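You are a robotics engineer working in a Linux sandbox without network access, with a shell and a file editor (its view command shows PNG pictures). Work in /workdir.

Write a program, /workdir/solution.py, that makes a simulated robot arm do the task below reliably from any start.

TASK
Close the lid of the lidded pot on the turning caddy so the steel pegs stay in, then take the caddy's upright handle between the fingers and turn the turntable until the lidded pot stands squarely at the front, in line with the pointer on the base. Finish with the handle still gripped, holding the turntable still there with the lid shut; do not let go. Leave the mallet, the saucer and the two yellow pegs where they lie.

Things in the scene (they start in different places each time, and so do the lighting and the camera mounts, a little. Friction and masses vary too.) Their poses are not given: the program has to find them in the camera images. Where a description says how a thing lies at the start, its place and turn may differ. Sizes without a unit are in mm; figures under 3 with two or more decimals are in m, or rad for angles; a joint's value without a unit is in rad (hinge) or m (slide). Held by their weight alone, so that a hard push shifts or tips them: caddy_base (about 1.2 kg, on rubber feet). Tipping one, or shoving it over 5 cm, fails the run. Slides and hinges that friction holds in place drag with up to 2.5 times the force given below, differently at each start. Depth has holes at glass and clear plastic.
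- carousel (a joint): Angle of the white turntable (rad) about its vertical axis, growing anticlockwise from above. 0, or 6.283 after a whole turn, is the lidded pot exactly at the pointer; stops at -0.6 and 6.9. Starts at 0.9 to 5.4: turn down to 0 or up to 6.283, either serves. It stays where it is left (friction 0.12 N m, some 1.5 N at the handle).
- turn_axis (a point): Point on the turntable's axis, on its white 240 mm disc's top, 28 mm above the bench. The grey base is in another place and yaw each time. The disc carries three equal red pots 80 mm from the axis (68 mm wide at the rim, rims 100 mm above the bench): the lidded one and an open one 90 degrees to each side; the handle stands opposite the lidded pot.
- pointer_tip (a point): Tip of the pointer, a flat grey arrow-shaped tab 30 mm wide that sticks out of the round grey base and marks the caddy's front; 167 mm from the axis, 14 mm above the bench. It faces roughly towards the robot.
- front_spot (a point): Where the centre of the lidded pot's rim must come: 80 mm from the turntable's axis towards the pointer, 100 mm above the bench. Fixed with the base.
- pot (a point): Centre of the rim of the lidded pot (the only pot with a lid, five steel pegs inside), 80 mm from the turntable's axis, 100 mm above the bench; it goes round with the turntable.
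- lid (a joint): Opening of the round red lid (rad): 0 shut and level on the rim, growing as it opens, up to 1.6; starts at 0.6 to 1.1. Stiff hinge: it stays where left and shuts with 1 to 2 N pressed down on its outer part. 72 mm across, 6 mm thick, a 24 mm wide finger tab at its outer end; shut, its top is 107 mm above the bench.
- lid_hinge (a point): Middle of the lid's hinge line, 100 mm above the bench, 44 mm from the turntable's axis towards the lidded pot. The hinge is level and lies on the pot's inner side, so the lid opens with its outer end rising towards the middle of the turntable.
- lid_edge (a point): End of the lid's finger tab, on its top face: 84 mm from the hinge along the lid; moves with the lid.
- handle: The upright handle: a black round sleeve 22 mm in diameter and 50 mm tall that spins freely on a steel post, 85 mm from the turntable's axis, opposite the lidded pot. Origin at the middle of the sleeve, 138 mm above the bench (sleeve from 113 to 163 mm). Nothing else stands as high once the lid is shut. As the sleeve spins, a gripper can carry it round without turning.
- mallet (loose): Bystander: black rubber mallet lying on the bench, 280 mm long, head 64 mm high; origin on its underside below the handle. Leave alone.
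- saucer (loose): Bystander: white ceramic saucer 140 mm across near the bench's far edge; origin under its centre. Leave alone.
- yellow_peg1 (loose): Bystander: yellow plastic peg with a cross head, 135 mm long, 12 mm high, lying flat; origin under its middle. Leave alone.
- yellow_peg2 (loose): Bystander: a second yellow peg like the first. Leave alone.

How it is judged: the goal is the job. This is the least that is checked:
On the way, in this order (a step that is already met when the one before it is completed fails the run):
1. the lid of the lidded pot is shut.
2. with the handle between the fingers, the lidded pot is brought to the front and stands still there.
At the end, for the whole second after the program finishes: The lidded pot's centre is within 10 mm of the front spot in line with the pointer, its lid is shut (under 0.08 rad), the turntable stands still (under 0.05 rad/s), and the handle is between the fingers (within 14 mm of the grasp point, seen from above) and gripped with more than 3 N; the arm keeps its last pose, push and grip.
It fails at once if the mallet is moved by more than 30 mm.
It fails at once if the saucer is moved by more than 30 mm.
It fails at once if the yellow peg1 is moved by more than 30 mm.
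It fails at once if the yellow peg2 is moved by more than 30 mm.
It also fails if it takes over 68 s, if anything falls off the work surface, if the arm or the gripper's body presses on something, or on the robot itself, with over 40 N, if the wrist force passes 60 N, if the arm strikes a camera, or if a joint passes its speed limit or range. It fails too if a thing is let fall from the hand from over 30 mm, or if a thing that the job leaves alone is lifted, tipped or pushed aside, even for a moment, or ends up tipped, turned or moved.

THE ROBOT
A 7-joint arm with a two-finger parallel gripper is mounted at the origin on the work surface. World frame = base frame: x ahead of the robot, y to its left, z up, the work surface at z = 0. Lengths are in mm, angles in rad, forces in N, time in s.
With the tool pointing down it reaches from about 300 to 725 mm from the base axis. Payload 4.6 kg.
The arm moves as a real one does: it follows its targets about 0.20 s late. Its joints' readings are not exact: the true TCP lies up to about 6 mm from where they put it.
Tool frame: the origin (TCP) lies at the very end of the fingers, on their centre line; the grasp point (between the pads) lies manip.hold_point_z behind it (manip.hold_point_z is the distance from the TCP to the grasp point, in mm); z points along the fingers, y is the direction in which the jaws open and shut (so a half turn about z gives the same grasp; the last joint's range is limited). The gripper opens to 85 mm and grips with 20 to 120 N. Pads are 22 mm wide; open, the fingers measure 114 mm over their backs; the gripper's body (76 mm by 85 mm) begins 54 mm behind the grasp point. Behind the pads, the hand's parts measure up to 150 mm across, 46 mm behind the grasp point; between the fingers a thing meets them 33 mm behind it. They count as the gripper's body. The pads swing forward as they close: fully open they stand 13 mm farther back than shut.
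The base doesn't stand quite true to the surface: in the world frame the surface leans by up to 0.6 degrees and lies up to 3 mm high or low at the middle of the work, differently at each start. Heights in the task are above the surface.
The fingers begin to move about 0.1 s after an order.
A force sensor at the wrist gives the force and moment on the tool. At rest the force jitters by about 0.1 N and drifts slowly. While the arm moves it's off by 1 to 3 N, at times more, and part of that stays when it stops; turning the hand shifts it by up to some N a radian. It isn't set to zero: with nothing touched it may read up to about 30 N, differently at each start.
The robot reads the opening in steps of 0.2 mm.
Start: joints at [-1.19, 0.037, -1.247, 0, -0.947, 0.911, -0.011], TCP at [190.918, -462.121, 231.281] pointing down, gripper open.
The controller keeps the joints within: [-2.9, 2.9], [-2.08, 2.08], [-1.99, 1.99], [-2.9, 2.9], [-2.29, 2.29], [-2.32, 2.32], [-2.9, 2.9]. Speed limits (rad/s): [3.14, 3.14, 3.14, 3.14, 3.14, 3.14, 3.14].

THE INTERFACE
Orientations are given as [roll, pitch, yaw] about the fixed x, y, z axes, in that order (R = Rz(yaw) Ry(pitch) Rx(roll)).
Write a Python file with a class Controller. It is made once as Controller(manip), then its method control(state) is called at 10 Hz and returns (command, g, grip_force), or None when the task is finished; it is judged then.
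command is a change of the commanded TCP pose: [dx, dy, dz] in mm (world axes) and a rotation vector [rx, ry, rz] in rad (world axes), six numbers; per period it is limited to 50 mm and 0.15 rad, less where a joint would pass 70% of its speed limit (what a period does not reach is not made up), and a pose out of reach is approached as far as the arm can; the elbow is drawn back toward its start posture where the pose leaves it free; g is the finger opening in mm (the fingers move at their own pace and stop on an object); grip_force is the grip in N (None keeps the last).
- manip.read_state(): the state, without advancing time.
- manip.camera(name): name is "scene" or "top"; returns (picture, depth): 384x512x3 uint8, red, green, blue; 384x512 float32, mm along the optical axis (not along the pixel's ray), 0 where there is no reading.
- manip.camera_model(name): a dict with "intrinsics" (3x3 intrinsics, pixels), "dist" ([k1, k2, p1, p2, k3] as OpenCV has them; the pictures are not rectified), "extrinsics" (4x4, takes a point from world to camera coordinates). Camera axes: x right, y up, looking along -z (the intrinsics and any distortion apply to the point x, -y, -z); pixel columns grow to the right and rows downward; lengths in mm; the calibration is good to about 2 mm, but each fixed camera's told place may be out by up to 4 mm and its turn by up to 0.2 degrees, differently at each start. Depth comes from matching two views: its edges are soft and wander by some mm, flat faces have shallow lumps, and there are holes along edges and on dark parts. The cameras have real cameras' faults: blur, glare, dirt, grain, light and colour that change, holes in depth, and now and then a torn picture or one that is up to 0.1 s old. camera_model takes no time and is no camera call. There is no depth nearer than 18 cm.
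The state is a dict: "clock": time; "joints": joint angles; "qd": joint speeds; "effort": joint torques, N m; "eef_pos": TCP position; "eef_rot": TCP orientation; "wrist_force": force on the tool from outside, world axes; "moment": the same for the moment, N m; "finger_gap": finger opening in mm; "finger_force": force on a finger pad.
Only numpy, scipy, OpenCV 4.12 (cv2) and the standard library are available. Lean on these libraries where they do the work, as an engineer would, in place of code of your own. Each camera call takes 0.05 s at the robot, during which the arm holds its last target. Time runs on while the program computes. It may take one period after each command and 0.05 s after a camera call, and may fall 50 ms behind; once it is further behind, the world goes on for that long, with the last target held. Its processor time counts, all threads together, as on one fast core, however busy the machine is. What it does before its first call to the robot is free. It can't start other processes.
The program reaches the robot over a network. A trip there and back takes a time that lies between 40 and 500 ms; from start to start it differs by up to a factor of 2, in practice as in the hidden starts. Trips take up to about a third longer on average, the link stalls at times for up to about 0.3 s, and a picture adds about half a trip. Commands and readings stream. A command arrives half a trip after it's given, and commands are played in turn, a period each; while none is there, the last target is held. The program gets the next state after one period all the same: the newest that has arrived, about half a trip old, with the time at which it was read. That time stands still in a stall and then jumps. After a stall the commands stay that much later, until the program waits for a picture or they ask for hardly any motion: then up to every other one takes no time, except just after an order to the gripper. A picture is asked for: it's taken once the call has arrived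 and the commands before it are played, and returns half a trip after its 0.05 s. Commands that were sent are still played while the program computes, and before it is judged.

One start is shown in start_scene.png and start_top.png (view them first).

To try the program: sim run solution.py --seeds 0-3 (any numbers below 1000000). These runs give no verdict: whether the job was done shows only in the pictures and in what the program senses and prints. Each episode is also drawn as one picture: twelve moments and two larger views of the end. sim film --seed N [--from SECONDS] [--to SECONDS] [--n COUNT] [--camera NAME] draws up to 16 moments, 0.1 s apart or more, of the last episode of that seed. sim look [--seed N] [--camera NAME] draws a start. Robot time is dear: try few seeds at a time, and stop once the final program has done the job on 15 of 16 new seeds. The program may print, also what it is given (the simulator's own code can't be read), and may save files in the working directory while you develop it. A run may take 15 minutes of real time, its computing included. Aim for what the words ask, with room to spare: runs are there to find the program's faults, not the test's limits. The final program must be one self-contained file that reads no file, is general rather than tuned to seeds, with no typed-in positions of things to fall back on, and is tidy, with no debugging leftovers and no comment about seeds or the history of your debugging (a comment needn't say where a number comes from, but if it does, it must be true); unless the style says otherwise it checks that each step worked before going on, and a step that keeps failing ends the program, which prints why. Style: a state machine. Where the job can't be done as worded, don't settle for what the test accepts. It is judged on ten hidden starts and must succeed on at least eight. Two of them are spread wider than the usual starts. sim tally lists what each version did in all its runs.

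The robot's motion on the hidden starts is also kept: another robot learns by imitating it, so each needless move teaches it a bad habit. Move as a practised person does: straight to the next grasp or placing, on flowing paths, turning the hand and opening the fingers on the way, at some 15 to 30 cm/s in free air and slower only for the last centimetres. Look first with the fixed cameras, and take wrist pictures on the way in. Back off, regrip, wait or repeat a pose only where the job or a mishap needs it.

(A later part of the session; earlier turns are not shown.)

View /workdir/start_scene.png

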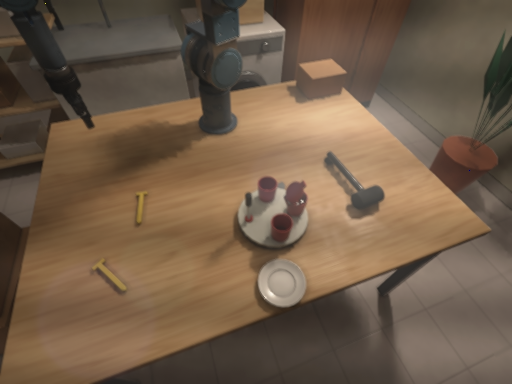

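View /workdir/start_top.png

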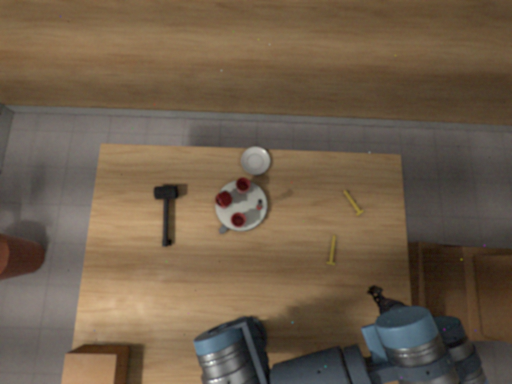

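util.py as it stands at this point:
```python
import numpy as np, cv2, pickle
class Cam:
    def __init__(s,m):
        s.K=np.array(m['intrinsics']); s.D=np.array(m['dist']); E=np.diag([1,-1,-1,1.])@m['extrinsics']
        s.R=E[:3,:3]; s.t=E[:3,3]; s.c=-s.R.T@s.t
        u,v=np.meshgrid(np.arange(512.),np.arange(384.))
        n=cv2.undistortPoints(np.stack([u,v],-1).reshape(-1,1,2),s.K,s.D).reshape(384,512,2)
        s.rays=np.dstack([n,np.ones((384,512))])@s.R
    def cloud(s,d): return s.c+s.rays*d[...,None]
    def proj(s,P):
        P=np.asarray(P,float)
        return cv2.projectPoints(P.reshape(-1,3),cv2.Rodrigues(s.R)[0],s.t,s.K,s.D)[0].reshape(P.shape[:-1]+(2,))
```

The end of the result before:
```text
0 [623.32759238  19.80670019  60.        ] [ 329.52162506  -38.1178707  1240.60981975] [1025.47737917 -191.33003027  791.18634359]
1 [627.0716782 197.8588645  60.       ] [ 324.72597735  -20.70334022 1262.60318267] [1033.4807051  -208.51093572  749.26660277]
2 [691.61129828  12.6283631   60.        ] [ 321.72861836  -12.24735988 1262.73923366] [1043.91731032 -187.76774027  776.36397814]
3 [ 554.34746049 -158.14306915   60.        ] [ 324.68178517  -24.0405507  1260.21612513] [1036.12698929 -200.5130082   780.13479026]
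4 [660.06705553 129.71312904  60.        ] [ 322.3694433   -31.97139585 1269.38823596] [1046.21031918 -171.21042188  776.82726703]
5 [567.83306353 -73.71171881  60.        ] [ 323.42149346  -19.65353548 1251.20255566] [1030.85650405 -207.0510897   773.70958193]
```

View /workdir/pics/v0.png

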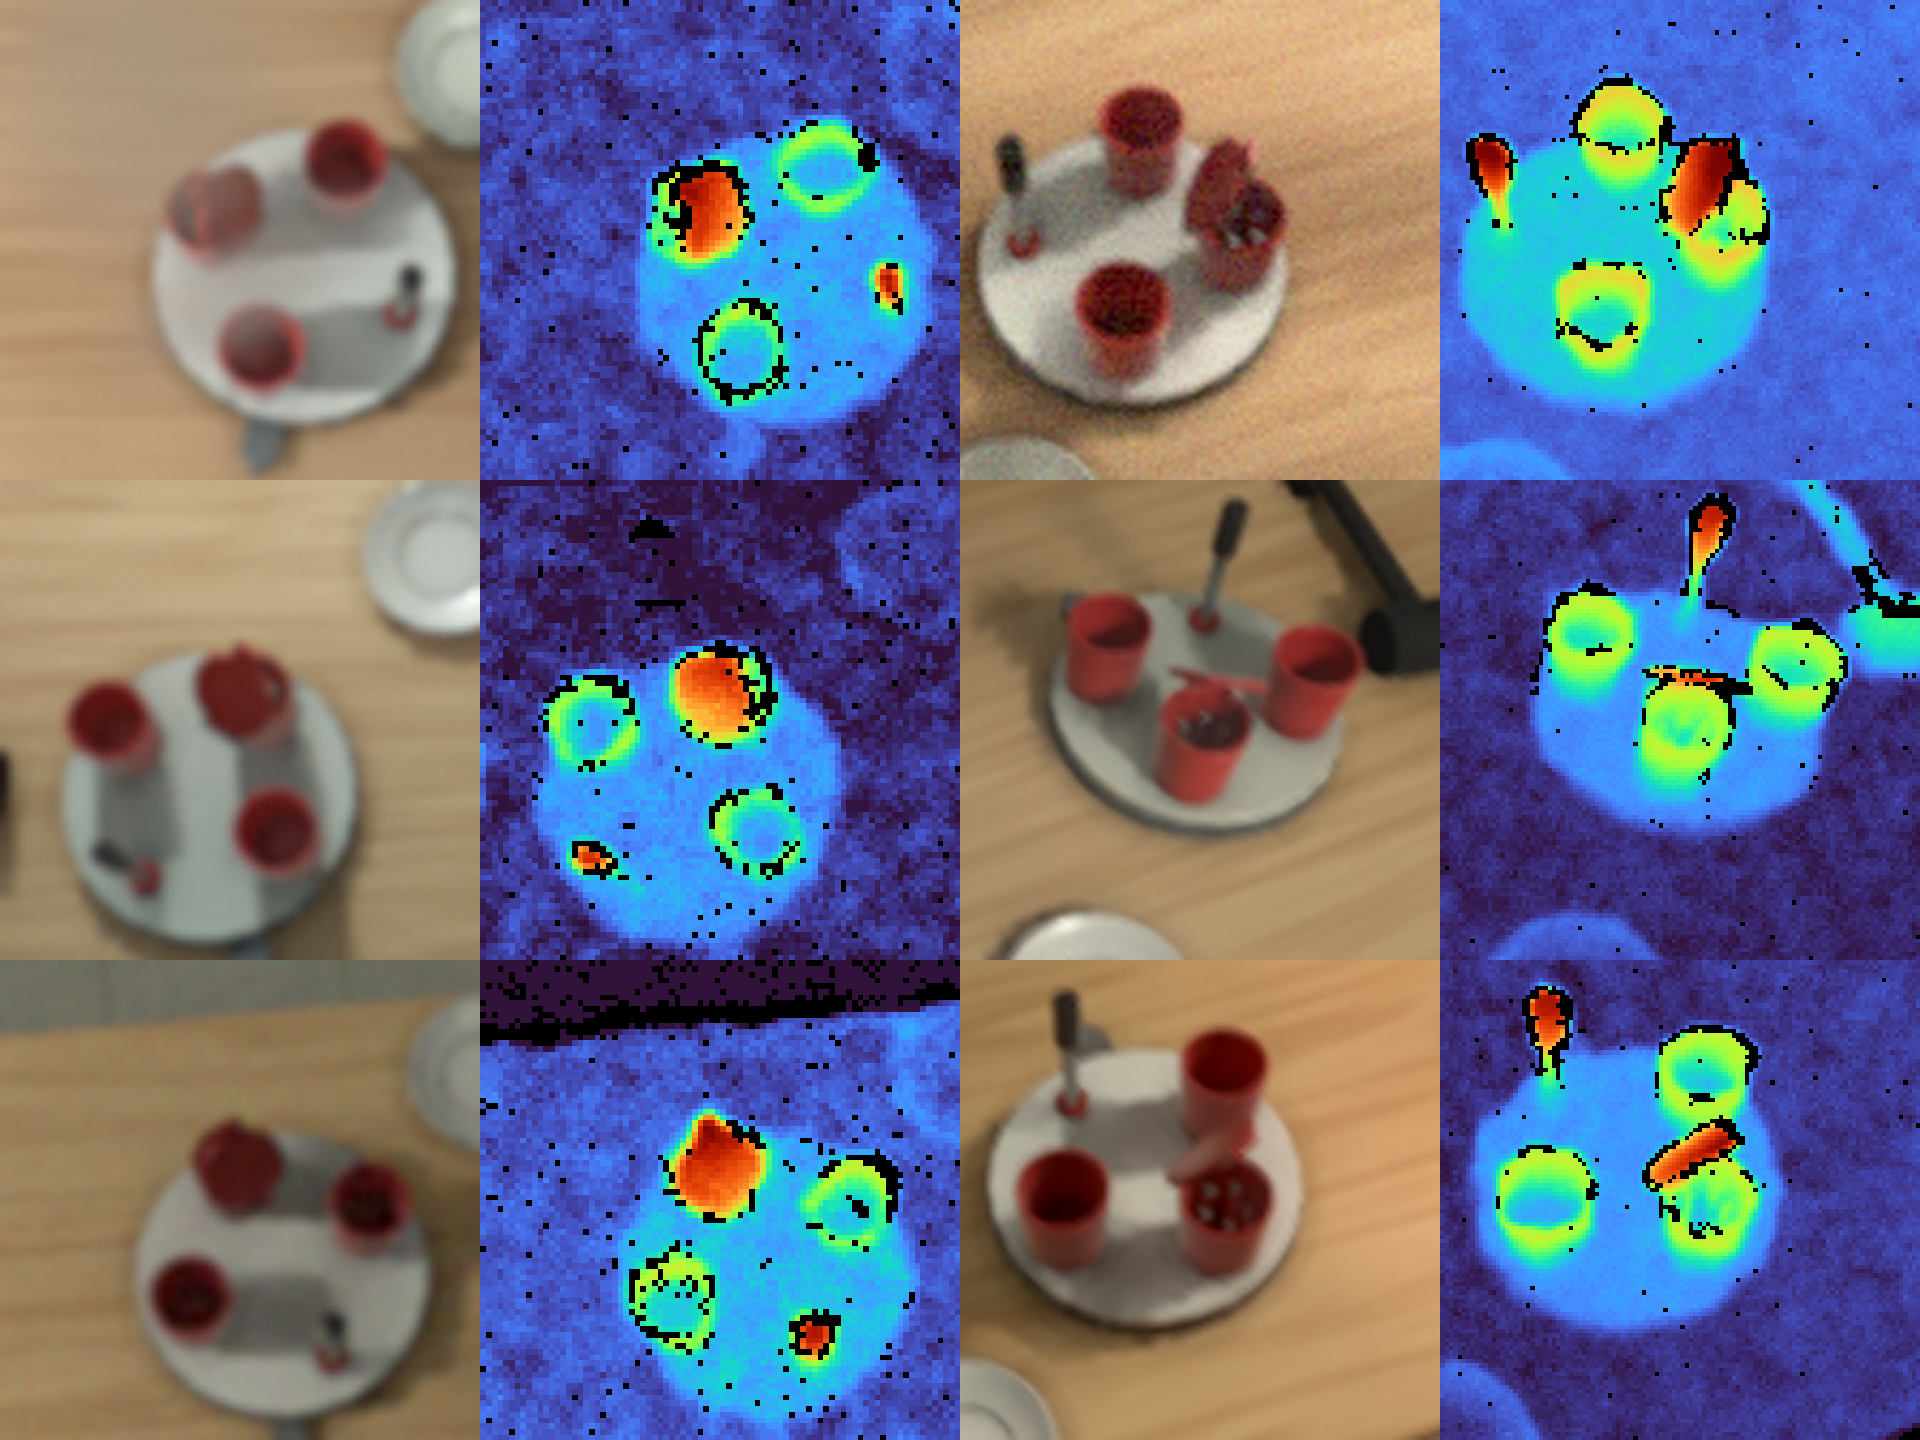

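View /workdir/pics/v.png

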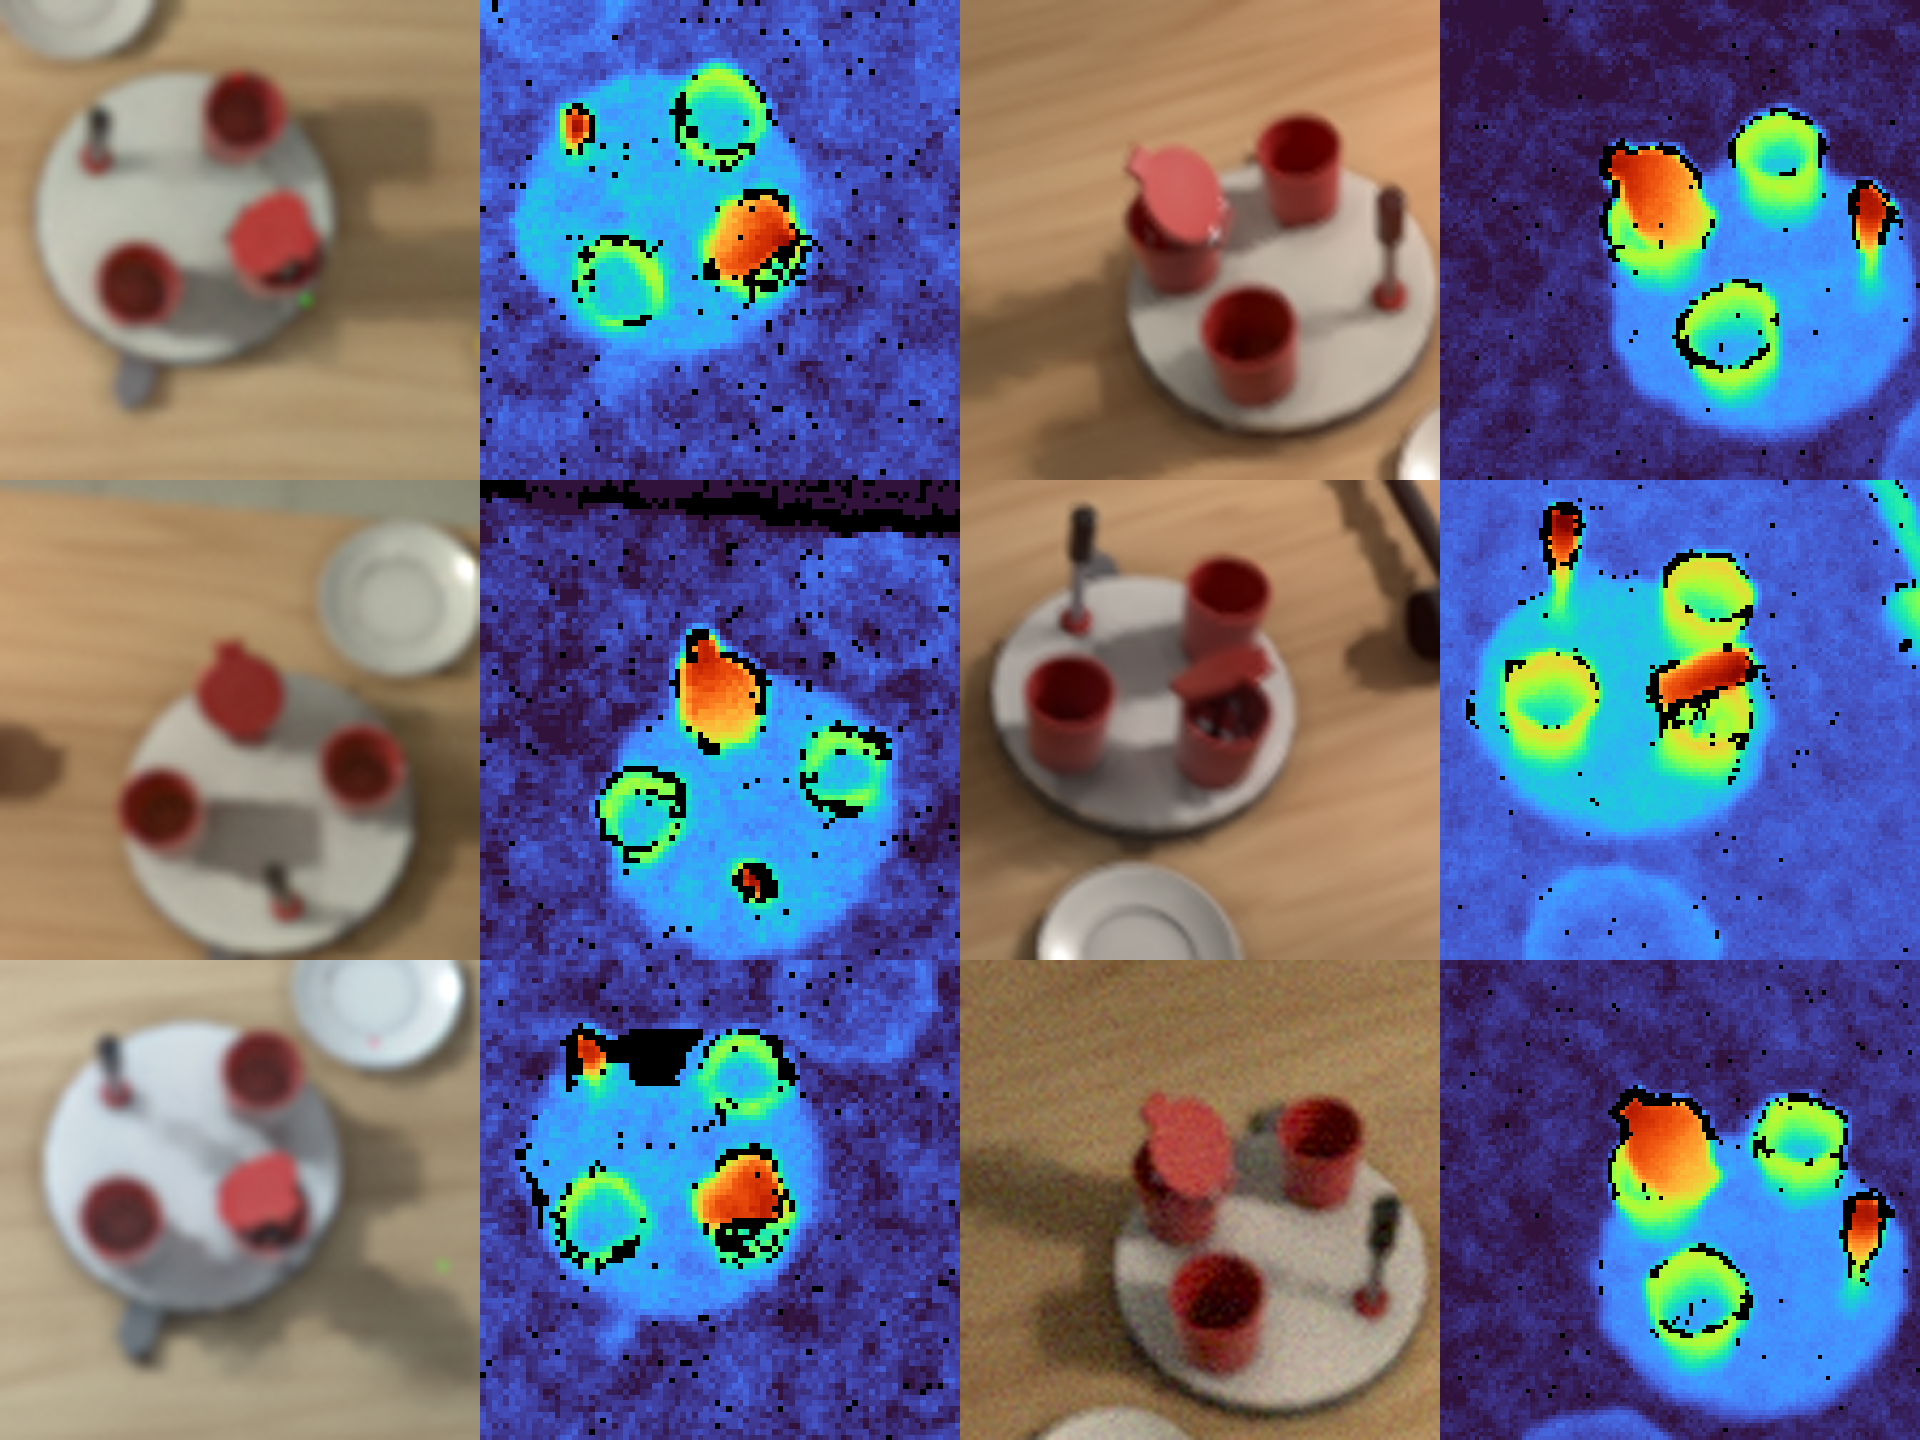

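```bash
cd /workdir; cat > v2.py <<'E'
from util import *
import sys
rows=[]
for k in range(6):
    d=pickle.load(open(f'data/s{k}.pkl','rb'))
    c=Cam(d['top_model']); im,dep=d['top'][0]; P=c.cloud(dep)
    m=(dep>0)&(P[...,2]>75)&(P[...,2]<170)&(P[...,0]>300)&(P[...,0]<800)&(abs(P[...,1])<300)
    ctr=np.median(P[m],0); m=(dep>0)&(P[...,2]>20)&(np.linalg.norm(P[...,:2]-ctr[:2],axis=2)<200); ctr=P[m].mean(0);ctr[2]=50
    row=[]
    for n,h in(('top',42),('scene',56)):
        c=Cam(d[n+'_model']); u,v=c.proj(ctr).astype(int)
        im,dep=d[n][0]
        out=[]
        for im_,dep_ in d[n][:2]:
            P=c.cloud(dep_); r=np.linalg.norm(P[...,:2]-ctr[:2],axis=2); m=(r>150)&(r<300)&(abs(P[...,2])<20)&(dep_>0)
            Q=P[m]-[ctr[0],ctr[1],0]; A=np.c_[Q[:,:2],np.ones(len(Q))]; co=np.linalg.lstsq(A,Q[:,2],rcond=None)[0]
            out.append((np.round(co*[57.3,57.3,1],2),round(np.std(A@co-Q[:,2]),2)))
        print(k,n,ctr.round(),out, np.std((d[n][0][1]-d[n][1][1])[m&(d[n][0][1]>0)]))
        f=im[v-h:v+h,u-h:u+h].astype(float)+3
        red=(f[...,0]-f[...,1])/(f[...,0]+f[...,1]); yel=(f[...,1]-f[...,2])/(f[...,1]+f[...,2]); br=(f[...,0]-f[...,2])/(f[...,0]+f[...,2])
        r2=(f[...,0]-2*f[...,1]+f[...,2])/f.sum(2)
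        for a in (red*400,r2*500+30,br*400+50):
            row.append(cv2.resize(cv2.applyColorMap(np.clip(a,0,255).astype(np.uint8),cv2.COLORMAP_TURBO),(300,300),interpolation=cv2.INTER_NEAREST))
    rows.append(np.hstack(row))
cv2.imwrite('pics/v.png',np.vstack(rows))
E
python3 v2.py
```

View /workdir/pics/v.png

```text
0 top [603. -31.  50.] [(array([0.32, 0.23, 1.74]), np.float64(4.66)), (array([0.29, 0.29, 1.55]), np.float64(4.67))] 5.4529366
0 scene [603. -31.  50.] [(array([-0.09,  0.31, 11.19]), np.float64(3.06)), (array([-0.07,  0.31, 11.16]), np.float64(3.17))] 3.2751036
1 top [574. 233.  50.] [(array([-0.37,  0.26, -3.44]), np.float64(4.79)), (array([-0.44,  0.21, -3.56]), np.float64(5.1))] 5.689353
1 scene [574. 233.  50.] [(array([-0.25, -0.02, -2.62]), np.float64(4.08)), (array([-0.18, -0.02, -2.67]), np.float64(4.08))] 3.720921
2 top [639. -17.  50.] [(array([0.3 , 0.17, 7.14]), np.float64(4.61)), (array([0.37, 0.18, 7.05]), np.float64(4.66))] 5.682528
2 scene [639. -17.  50.] [(array([ 0.4 ,  0.31, -1.78]), np.float64(4.12)), (array([ 0.41,  0.24, -1.68]), np.float64(4.07))] 3.237757
3 top [ 585. -107.   50.] [(array([0.85, 0.17, 4.6 ]), np.float64(4.55)), (array([0.7 , 0.13, 4.51]), np.float64(4.79))] 5.6941733
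3 scene [ 585. -107.   50.] [(array([ 0.9 ,  0.35, -3.69]), np.float64(4.16)), (array([ 0.9 ,  0.35, -3.66]), np.float64(4.06))] 3.197835
4 top [595. 107.  50.] [(array([-0.06, -0.22, -0.6 ]), np.float64(5.11)), (array([ 0.02, -0.14, -0.81]), np.float64(5.03))] 5.9480295
4 scene [595. 107.  50.] [(array([-0.31, -0.1 ,  9.59]), np.float64(3.31)), (array([-0.28, -0.12,  9.49]), np.float64(3.33))] 3.4068313
5 top [603. -32.  50.] [(array([0.15, 0.28, 0.37]), np.float64(4.95)), (array([0.47, 0.23, 0.45]), np.float64(4.96))] 5.7623277
5 scene [603. -32.  50.] [(array([ 0.1 ,  0.12, -3.86]), np.float64(4.0)), (array([ 0.06,  0.16, -3.76]), np.float64(4.18))] 3.3021505
```

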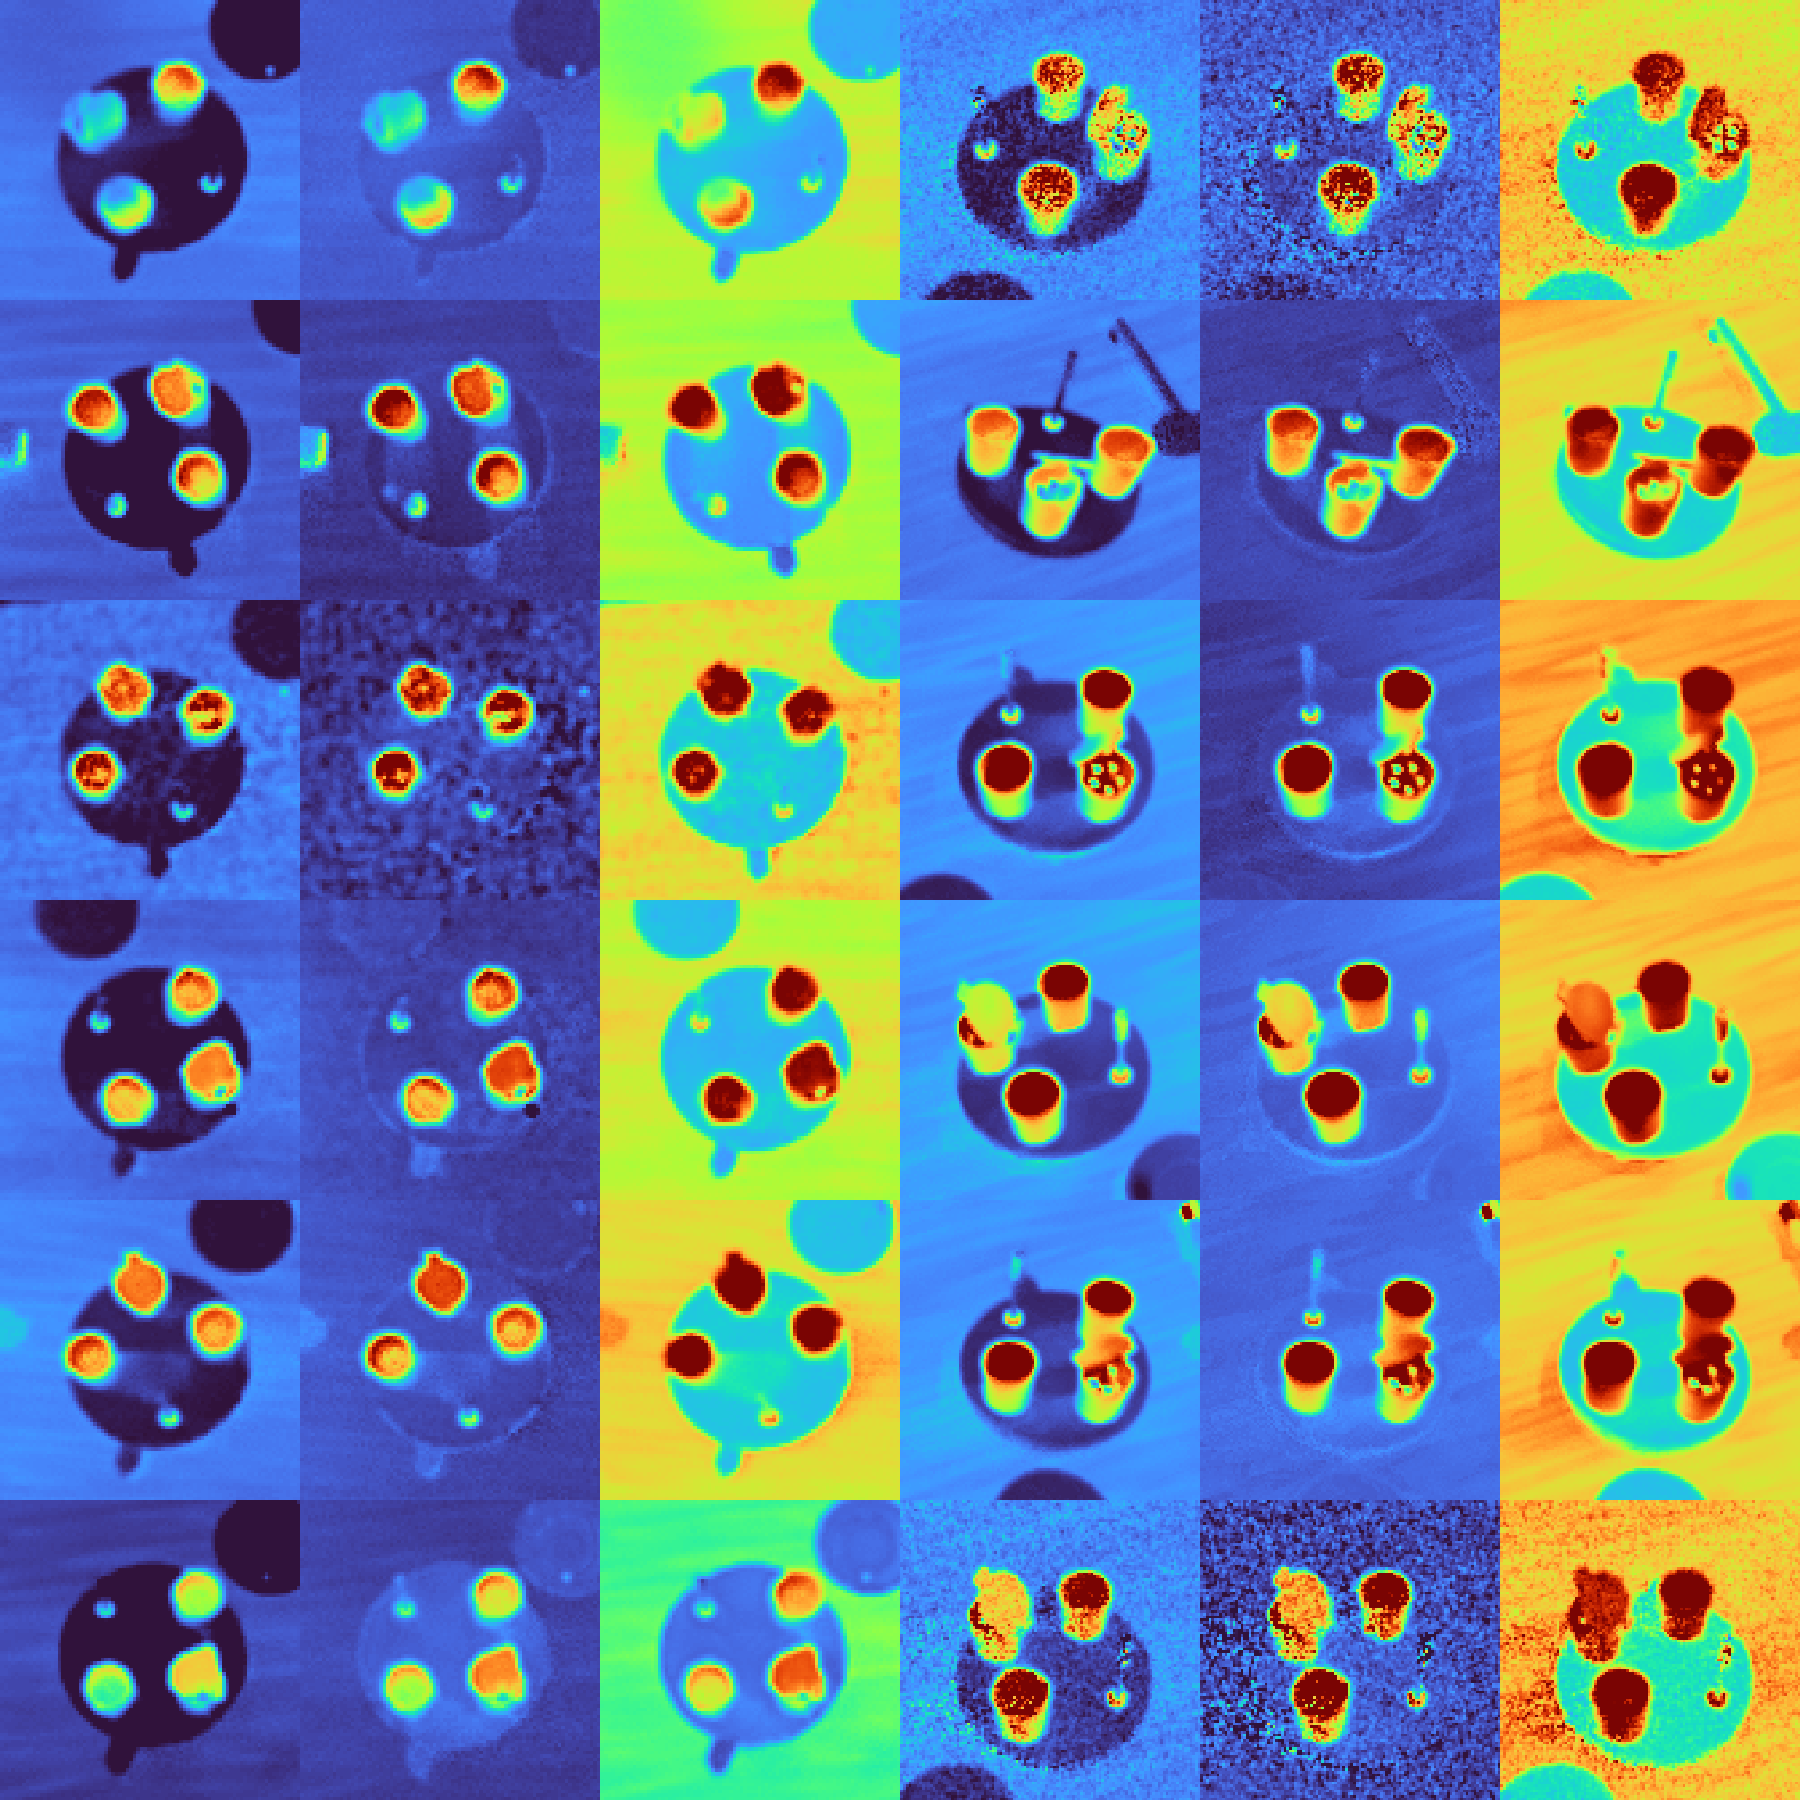

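```bash
cd /workdir; cat > vision.py <<'E'
from dataclasses import dataclass, replace

import cv2
import numpy as np
from scipy.interpolate import CubicSpline
from scipy.optimize import least_squares
from scipy.spatial.transform import Rotation

# The caddy, in mm: radii from the turntable's axis, heights above the bench.
DISC_Z = 28.0
POT_ORBIT, RIM_Z, RIM_RADIUS, POT_FOOT_RADIUS = 80.0, 100.0, 34.0, 29.0
HINGE_ORBIT, LID_RADIUS, LID_LENGTH, LID_TOP, TAB_HALF_WIDTH = 44.0, 36.0, 84.0, 7.0, 12.0
HANDLE_ORBIT, HANDLE_Z, HANDLE_TOP, HANDLE_WIDTH = 85.0, 138.0, 163.0, 22.0
POINTER_Z, POINTER_HALF_WIDTH = 14.0, 15.0
POT_BEARINGS = (0.0, np.pi / 2, -np.pi / 2)


def unit(angle):
    """Horizontal unit vector(s) at a bearing."""
    return np.stack([np.cos(angle), np.sin(angle)], axis=-1)


def wrap(angle):
    return (angle + np.pi) % (2 * np.pi) - np.pi


@dataclass
class Caddy:
    """Place of the axis, bearing of the lidded pot from it, and opening of the lid.

    Its own frame has x towards the lidded pot and z up from the bench.
    """
    axis: np.ndarray
    bearing: float
    lid: float = 0.0

    def frame(self):
        c, s = np.cos(self.bearing), np.sin(self.bearing)
        return np.array([[c, s, 0], [-s, c, 0], [0, 0, 1]])

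    def to_world(self, points):
        return np.asarray(points) @ self.frame() + [*self.axis, 0]

    def to_local(self, points):
        return (points - [*self.axis, 0]) @ self.frame().T

    def red_parts(self):
        """World points that span each convex red part: three pots, the lid and its tab."""
        ring = unit(np.linspace(0, 2 * np.pi, 20, endpoint=False))
        parts = [np.vstack([np.c_[POT_ORBIT * unit(b) + radius * ring, np.full(len(ring), z)]
                            for radius, z in ((RIM_RADIUS, RIM_Z), (POT_FOOT_RADIUS, DISC_Z))])
                 for b in POT_BEARINGS]
        plate = LID_RADIUS * (ring + [1, 0])
        tab = np.array([[x, y] for x in (LID_RADIUS, LID_LENGTH) for y in (-TAB_HALF_WIDTH, TAB_HALF_WIDTH)])
        parts += [np.vstack([lid_point(self.lid, *flat.T, up) for up in (1.0, LID_TOP)]) for flat in (plate, tab)]
        return [self.to_world(part) for part in parts]


def lid_point(opening, along, across, up):
    """Point(s) fixed to the lid, measured from its hinge, in the caddy's frame."""
    c, s = np.cos(opening), np.sin(opening)
    return np.stack(np.broadcast_arrays(HINGE_ORBIT + along * c - up * s, across,
                                        RIM_Z + along * s + up * c), axis=-1)


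class Camera:
    """Calibration of a fixed camera, in OpenCV's convention."""

    def __init__(self, model, shape=(384, 512)):
        self.matrix = np.asarray(model["intrinsics"], float)
        self.dist = np.asarray(model["dist"], float)
        pose = np.diag([1.0, -1.0, -1.0, 1.0]) @ model["extrinsics"]
        self.rvec, self.tvec = cv2.Rodrigues(pose[:3, :3])[0], pose[:3, 3].copy()
        self.origin = -pose[:3, :3].T @ self.tvec
        self.pixels = np.indices(shape, float)[::-1].transpose(1, 2, 0).copy()
        flat = cv2.undistortPoints(self.pixels.reshape(-1, 1, 2), self.matrix, self.dist)
        self.rays = np.dstack([flat.reshape(*shape, 2), np.ones(shape)]) @ pose[:3, :3]

    def project(self, points):
        flat = cv2.projectPoints(points.reshape(-1, 3), self.rvec, self.tvec, self.matrix, self.dist)[0]
        return flat.reshape(*points.shape[:-1], 2)


class View:
    """One picture as world points and colour cues, both measured against the bench."""

    def __init__(self, camera, picture, depth):
        self.camera = camera
        self.valid = depth > 0
        points = camera.origin + camera.rays * depth[..., None]
        self.in_reach = self.valid & (points[..., 0] > 200) & (np.hypot(points[..., 0], points[..., 1]) < 900)
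        bench = self.in_reach & (np.abs(points[..., 2]) < 25)
        scale = camera.origin[2] / (camera.origin[2] - np.median(points[bench, 2]))
        self.points = camera.origin + scale * (points - camera.origin)
        r, g, b = cv2.split(cv2.GaussianBlur(picture.astype(np.float32), (0, 0), 0.6) + 4)
        redness = (r - 2 * g + b) / (r + g + b)
        self.red = np.clip((redness - np.median(redness[bench]) - 0.04) / 0.14, 0, 1)
        self.warmth = (r - b) / (r + b)


def search_caddy(views):
    """Rough pose: the best match of three pots to a plan of the raised red points."""
    cell, corner, size = 5.0, np.array([100.0, -700.0]), (180, 280)
    points = np.vstack([v.points[v.in_reach & (v.red > 0.5)] for v in views])
    points = points[(points[:, 2] > DISC_Z) & (points[:, 2] < RIM_Z + LID_LENGTH)]
    span = np.c_[corner, corner + cell * np.array(size)]
    plan = (np.histogram2d(points[:, 0], points[:, 1], size, span)[0] > 0).astype(np.float32)
    offsets = cell * (np.indices((51, 51)).transpose(1, 2, 0) - 25)
    best, found = 0.0, None
    for bearing in np.linspace(-np.pi, np.pi, 60, endpoint=False):
        pots = sum(np.linalg.norm(offsets - POT_ORBIT * unit(bearing + b), axis=2) < RIM_RADIUS + 2 for b in POT_BEARINGS)
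        _, score, _, (col, row) = cv2.minMaxLoc(cv2.matchTemplate(plan, pots.astype(np.float32), cv2.TM_CCORR))
        if score > best:
            best, found = score, Caddy(corner + cell * (np.array([row, col]) + 25.5), bearing)
    return found


def lid_opening(view, caddy):
    x, y, z = caddy.to_local(view.points[view.valid & (view.red > 0.5)]).T
    x, z = x - HINGE_ORBIT, z - RIM_Z
    span = np.hypot(x, z)
    on_lid = (np.abs(y) < 22) & (span > 25) & (span < 65) & (z > -4) & (x > -15)
    return np.median(np.arctan2(z, x)[on_lid] - np.arcsin(LID_TOP / span[on_lid])), on_lid.sum()


def outline_distance(camera, parts, pixels):
    """Signed distance of pixels from the outline of a set of convex parts, negative inside."""
    nearest = np.full(len(pixels), np.inf)
    for part in parts:
        corners = camera.project(part)
        hull = corners[cv2.convexHull(corners.astype(np.float32), returnPoints=False)[:, 0]]
        normals = (np.roll(hull, -1, axis=0) - hull) @ [[0, -1], [1, 0]]
        normals /= np.linalg.norm(normals, axis=1, keepdims=True)
        nearest = np.minimum(nearest, (normals @ pixels.T - np.sum(normals * hull, axis=1)[:, None]).max(axis=0))
    return nearest


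def fit_caddy(view, guess):
    camera = view.camera
    corners = camera.project(np.vstack(guess.red_parts()))
    box = np.all((camera.pixels > corners.min(axis=0) - 8) & (camera.pixels < corners.max(axis=0) + 8), axis=2)
    pixels, red = camera.pixels[box], view.red[box]
    band = np.abs(outline_distance(camera, guess.red_parts(), pixels)-1) < 5
    pixels, red = pixels[band], red[band]

    def misfit(p):
        distance = outline_distance(camera, Caddy(p[:2], p[2], p[3]).red_parts(), pixels)
        return np.r_[0.5 - 0.5 * np.tanh(distance - p[4]) - red, 3*(p[3]-guess.lid)]

    fit = least_squares(misfit, [*guess.axis, guess.bearing, guess.lid, 0.5], x_scale=[3, 3, 0.04, 0.1, 1],
                        loss="soft_l1", f_scale=0.3, ftol=1e-3, max_nfev=15)
    return Caddy(fit.x[:2], fit.x[2], fit.x[3]), np.mean(np.abs(fit.fun)>0.5), fit.x[4]


def pointer_bearing(view, caddy):
    bearings = np.arctan2(*-caddy.axis[::-1]) + np.radians(np.arange(-90, 90, 0.25))
    along, across = np.meshgrid(np.arange(134.0, 157.0, 3.0), np.arange(-31.0, 32.0, 2.0))
    xy = (caddy.axis + along.ravel()[:, None] * unit(bearings)[:, None]
          + across.ravel()[:, None] * unit(bearings + np.pi / 2)[:, None])
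    pixels = view.camera.project(np.dstack([xy, np.full(xy.shape[:2], POINTER_Z)]))
    warmth = cv2.remap(view.warmth, pixels.astype(np.float32), None, cv2.INTER_LINEAR)
    on_tab = np.abs(across.ravel()) <= POINTER_HALF_WIDTH
    contrast = warmth[:, ~on_tab].mean(axis=1) - warmth[:, on_tab].mean(axis=1)
    peak = np.argmax(contrast)
    rival = contrast[np.abs(bearings - bearings[peak]) > 0.25].max()
    return bearings[peak], contrast[peak], rival
E
cat > v3.py <<'E'
from vision import *
import pickle,time,sys
tiles=[]
for k in sys.argv[1:]:
    d=pickle.load(open(f'data/s{k}.pkl','rb'))
    cams={n:Camera(d[n+'_model']) for n in('top','scene')}
    for i in range(min(3,len(d['top']))):
        t=time.process_time()
        V={n:View(cams[n],*d[n][i]) for n in cams}; t1=time.process_time()
        g=search_caddy(V.values()); lo=[lid_opening(v,g) for v in V.values()]; g.lid=lo[0][0]; t2=time.process_time()
        F={n:fit_caddy(V[n],g) for n in V}; t3=time.process_time()
        pb=pointer_bearing(V['top'],F['top'][0])
        print(k,g.axis,round(np.degrees(g.bearing)),np.round(lo,2).ravel(),'|',*['%s %.1f lid %.2f bad %.3f gr %.2f |'%(f[0].axis.round(1),np.degrees(f[0].bearing),f[0].lid,f[1],f[2]) for f in F.values()],'ptr %.1f %.3f %.3f'%(np.degrees(pb[0]),*pb[1:]),np.diff([t,t1,t2,t3,time.process_time()]).round(2))
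    for n,h in(('top',42),('scene',56)):
        c=cams[n]; f=F[n][0]; u,v=c.project(f.to_world([0,0,50.])).astype(int); S=480/(2*h)
        im=cv2.resize(d[n][i][0][v-h:v+h,u-h:u+h,::-1],(480,480),interpolation=cv2.INTER_CUBIC)
        P=f.red_parts()+[Caddy(f.axis,pb[0]).to_world([[125,15,14.],[150,15,14],[167,0,14],[150,-15,14],[125,-15,14]])]
        ring=unit(np.linspace(0,6.28,40)); P.append(f.to_world(np.c_[120*ring,np.full(40,28)])); P.append(f.to_world(np.vstack([np.c_[11*ring-[85,0],np.full(40,z)] for z in(113,163)])))
        for p in P: cv2.polylines(im,[cv2.convexHull(((c.project(p)-[u-h,v-h]+.5)*S).astype(np.int32))],True,(0,255,0))
        tiles.append(im)
cv2.imwrite('pics/v.png',np.vstack([np.hstack(tiles[i:i+4]) for i in range(0,len(tiles),4)]))
E
OMP_NUM_THREADS=1 python3 v3.py 0 1 2 3 4 5
```

View /workdir/pics/v.png

```text
0 [592.5 -27.5] 66 [ 1.02 46.    1.06 89.  ] | [607.5 -31.9] 68.1 lid 1.07 bad 0.053 gr -1.66 | [593.9 -26.8] 65.2 lid 1.06 bad 0.012 gr -0.59 | ptr 163.2 0.175 0.015 [0.04 0.05 0.11 0.13]
0 [597.5 -27.5] 66 [  1.05  49.     1.08 102.  ] | [607.5 -31.7] 67.8 lid 1.08 bad 0.056 gr -1.65 | [594.1 -26.7] 65.1 lid 1.06 bad 0.013 gr -0.66 | ptr 163.3 0.175 0.015 [0.03 0.05 0.12 0.07]
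0 [597.5 -27.5] 66 [ 1.01 54.    1.09 98.  ] | [607.6 -31.8] 67.9 lid 1.07 bad 0.055 gr -1.64 | [594.4 -26.8] 65.2 lid 1.06 bad 0.010 gr -0.63 | ptr 163.3 0.176 0.015 [0.03 0.05 0.11 0.07]
1 [582.5 227.5] -36 [ 0.92 78.    0.74 19.  ] | [578.7 233.8] -35.1 lid 0.78 bad 0.002 gr -0.57 | [581.7 226.2] -35.2 lid 0.74 bad 0.010 gr -0.17 | ptr -166.3 0.190 0.007 [0.03 0.04 0.1  0.1 ]
1 [582.5 227.5] -36 [ 0.88 88.    0.76 13.  ] | [578.7 233.8] -35.1 lid 0.78 bad 0.002 gr -0.57 | [581.7 226.3] -35.2 lid 0.74 bad 0.010 gr -0.17 | ptr -166.3 0.188 0.007 [0.03 0.04 0.09 0.06]
1 [582.5 227.5] -36 [ 0.86 89.    0.73  5.  ] | [578.7 233.8] -35.1 lid 0.78 bad 0.002 gr -0.57 | [581.7 226.3] -35.2 lid 0.74 bad 0.009 gr -0.16 | ptr -166.3 0.189 0.008 [0.03 0.04 0.08 0.07]
2 [637.5 -12.5] 24 [ 0.89 90.    1.   55.  ] | [643.6 -13.7] 23.3 lid 1.10 bad 0.008 gr -0.59 | [636.2 -11.4] 23.0 lid 0.96 bad 0.001 gr -0.45 | ptr 177.3 0.177 0.015 [0.03 0.06 0.11 0.06]
2 [637.5 -12.5] 24 [ 0.87 86.    0.99 52.  ] | [643.5 -13.5] 23.4 lid 1.15 bad 0.006 gr -0.63 | [636.1 -11.4] 23.0 lid 0.96 bad 0.001 gr -0.45 | ptr 177.3 0.180 0.015 [0.02 0.04 0.08 0.06]
2 [637.5 -12.5] 24 [ 0.83 87.    0.99 51.  ] | [643.3 -13.6] 23.4 lid 1.05 bad 0.008 gr -0.59 | [636.2 -11.4] 23.0 lid 0.96 bad 0.001 gr -0.44 | ptr 177.5 0.169 0.013 [0.02 0.05 0.12 0.07]
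3 [ 587.5 -112.5] -120 [  0.8   64.     0.88 172.  ] | [ 587.1 -112.6] -120.5 lid 0.92 bad 0.004 gr -0.54 | [ 588.  -108.8] -120.6 lid 0.83 bad 0.009 gr -0.37 | ptr 163.4 0.153 0.012 [0.02 0.04 0.11 0.06]
3 [ 587.5 -107.5] -120 [  0.73  79.     0.78 161.  ] | [ 587.1 -112.6] -120.6 lid 0.92 bad 0.004 gr -0.55 | [ 588.  -108.8] -120.6 lid 0.82 bad 0.009 gr -0.37 | ptr 163.4 0.151 0.012 [0.02 0.04 0.1  0.05]
3 [ 587.5 -107.5] -120 [  0.71  74.     0.81 161.  ] | [ 587.1 -112.5] -120.6 lid 0.92 bad 0.005 gr -0.54 | [ 588.  -108.8] -120.6 lid 0.82 bad 0.009 gr -0.37 | ptr 163.4 0.153 0.011 [0.02 0.04 0.1  0.05]
4 [597.5 112.5] 18 [ 0.67 82.    0.79 74.  ] | [603.2 107.9] 17.8 lid 0.84 bad 0.008 gr -0.55 | [596.4 111.7] 17.1 lid 0.78 bad 0.005 gr -0.31 | ptr -189.9 0.176 0.007 [0.02 0.04 0.1  0.09]
4 [597.5 112.5] 18 [ 0.7  78.    0.75 80.  ] | [603.3 107.9] 17.9 lid 0.84 bad 0.006 gr -0.55 | [596.3 111.8] 17.1 lid 0.78 bad 0.005 gr -0.32 | ptr -189.9 0.175 0.008 [0.02 0.04 0.09 0.05]
4 [597.5 112.5] 18 [ 0.68 82.    0.79 75.  ] | [603.3 107.9] 17.9 lid 0.84 bad 0.006 gr -0.55 | [596.4 111.7] 17.1 lid 0.78 bad 0.005 gr -0.32 | ptr -189.9 0.177 0.008 [0.02 0.04 0.09 0.06]
5 [612.5 -32.5] -138 [  0.81  71.     0.77 168.  ] | [613.3 -34.5] -138.6 lid 0.89 bad 0.007 gr -0.58 | [613.  -34.9] -138.6 lid 0.79 bad 0.012 gr -0.05 | ptr 156.3 0.142 0.009 [0.02 0.04 0.08 0.05]
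5 [612.5 -32.5] -138 [  0.82  71.     0.79 165.  ] | [613.3 -34.4] -138.6 lid 0.89 bad 0.007 gr -0.58 | [612.8 -34.7] -138.7 lid 0.77 bad 0.013 gr -0.09 | ptr 156.3 0.142 0.008 [0.02 0.04 0.09 0.05]
5 [617.5 -32.5] -138 [  0.7   77.     0.71 151.  ] | [613.3 -34.5] -138.6 lid 0.87 bad 0.006 gr -0.57 | [613.1 -34.6] -138.7 lid 0.77 bad 0.013 gr -0.12 | ptr 156.3 0.142 0.008 [0.02 0.04 0.08 0.05]
```

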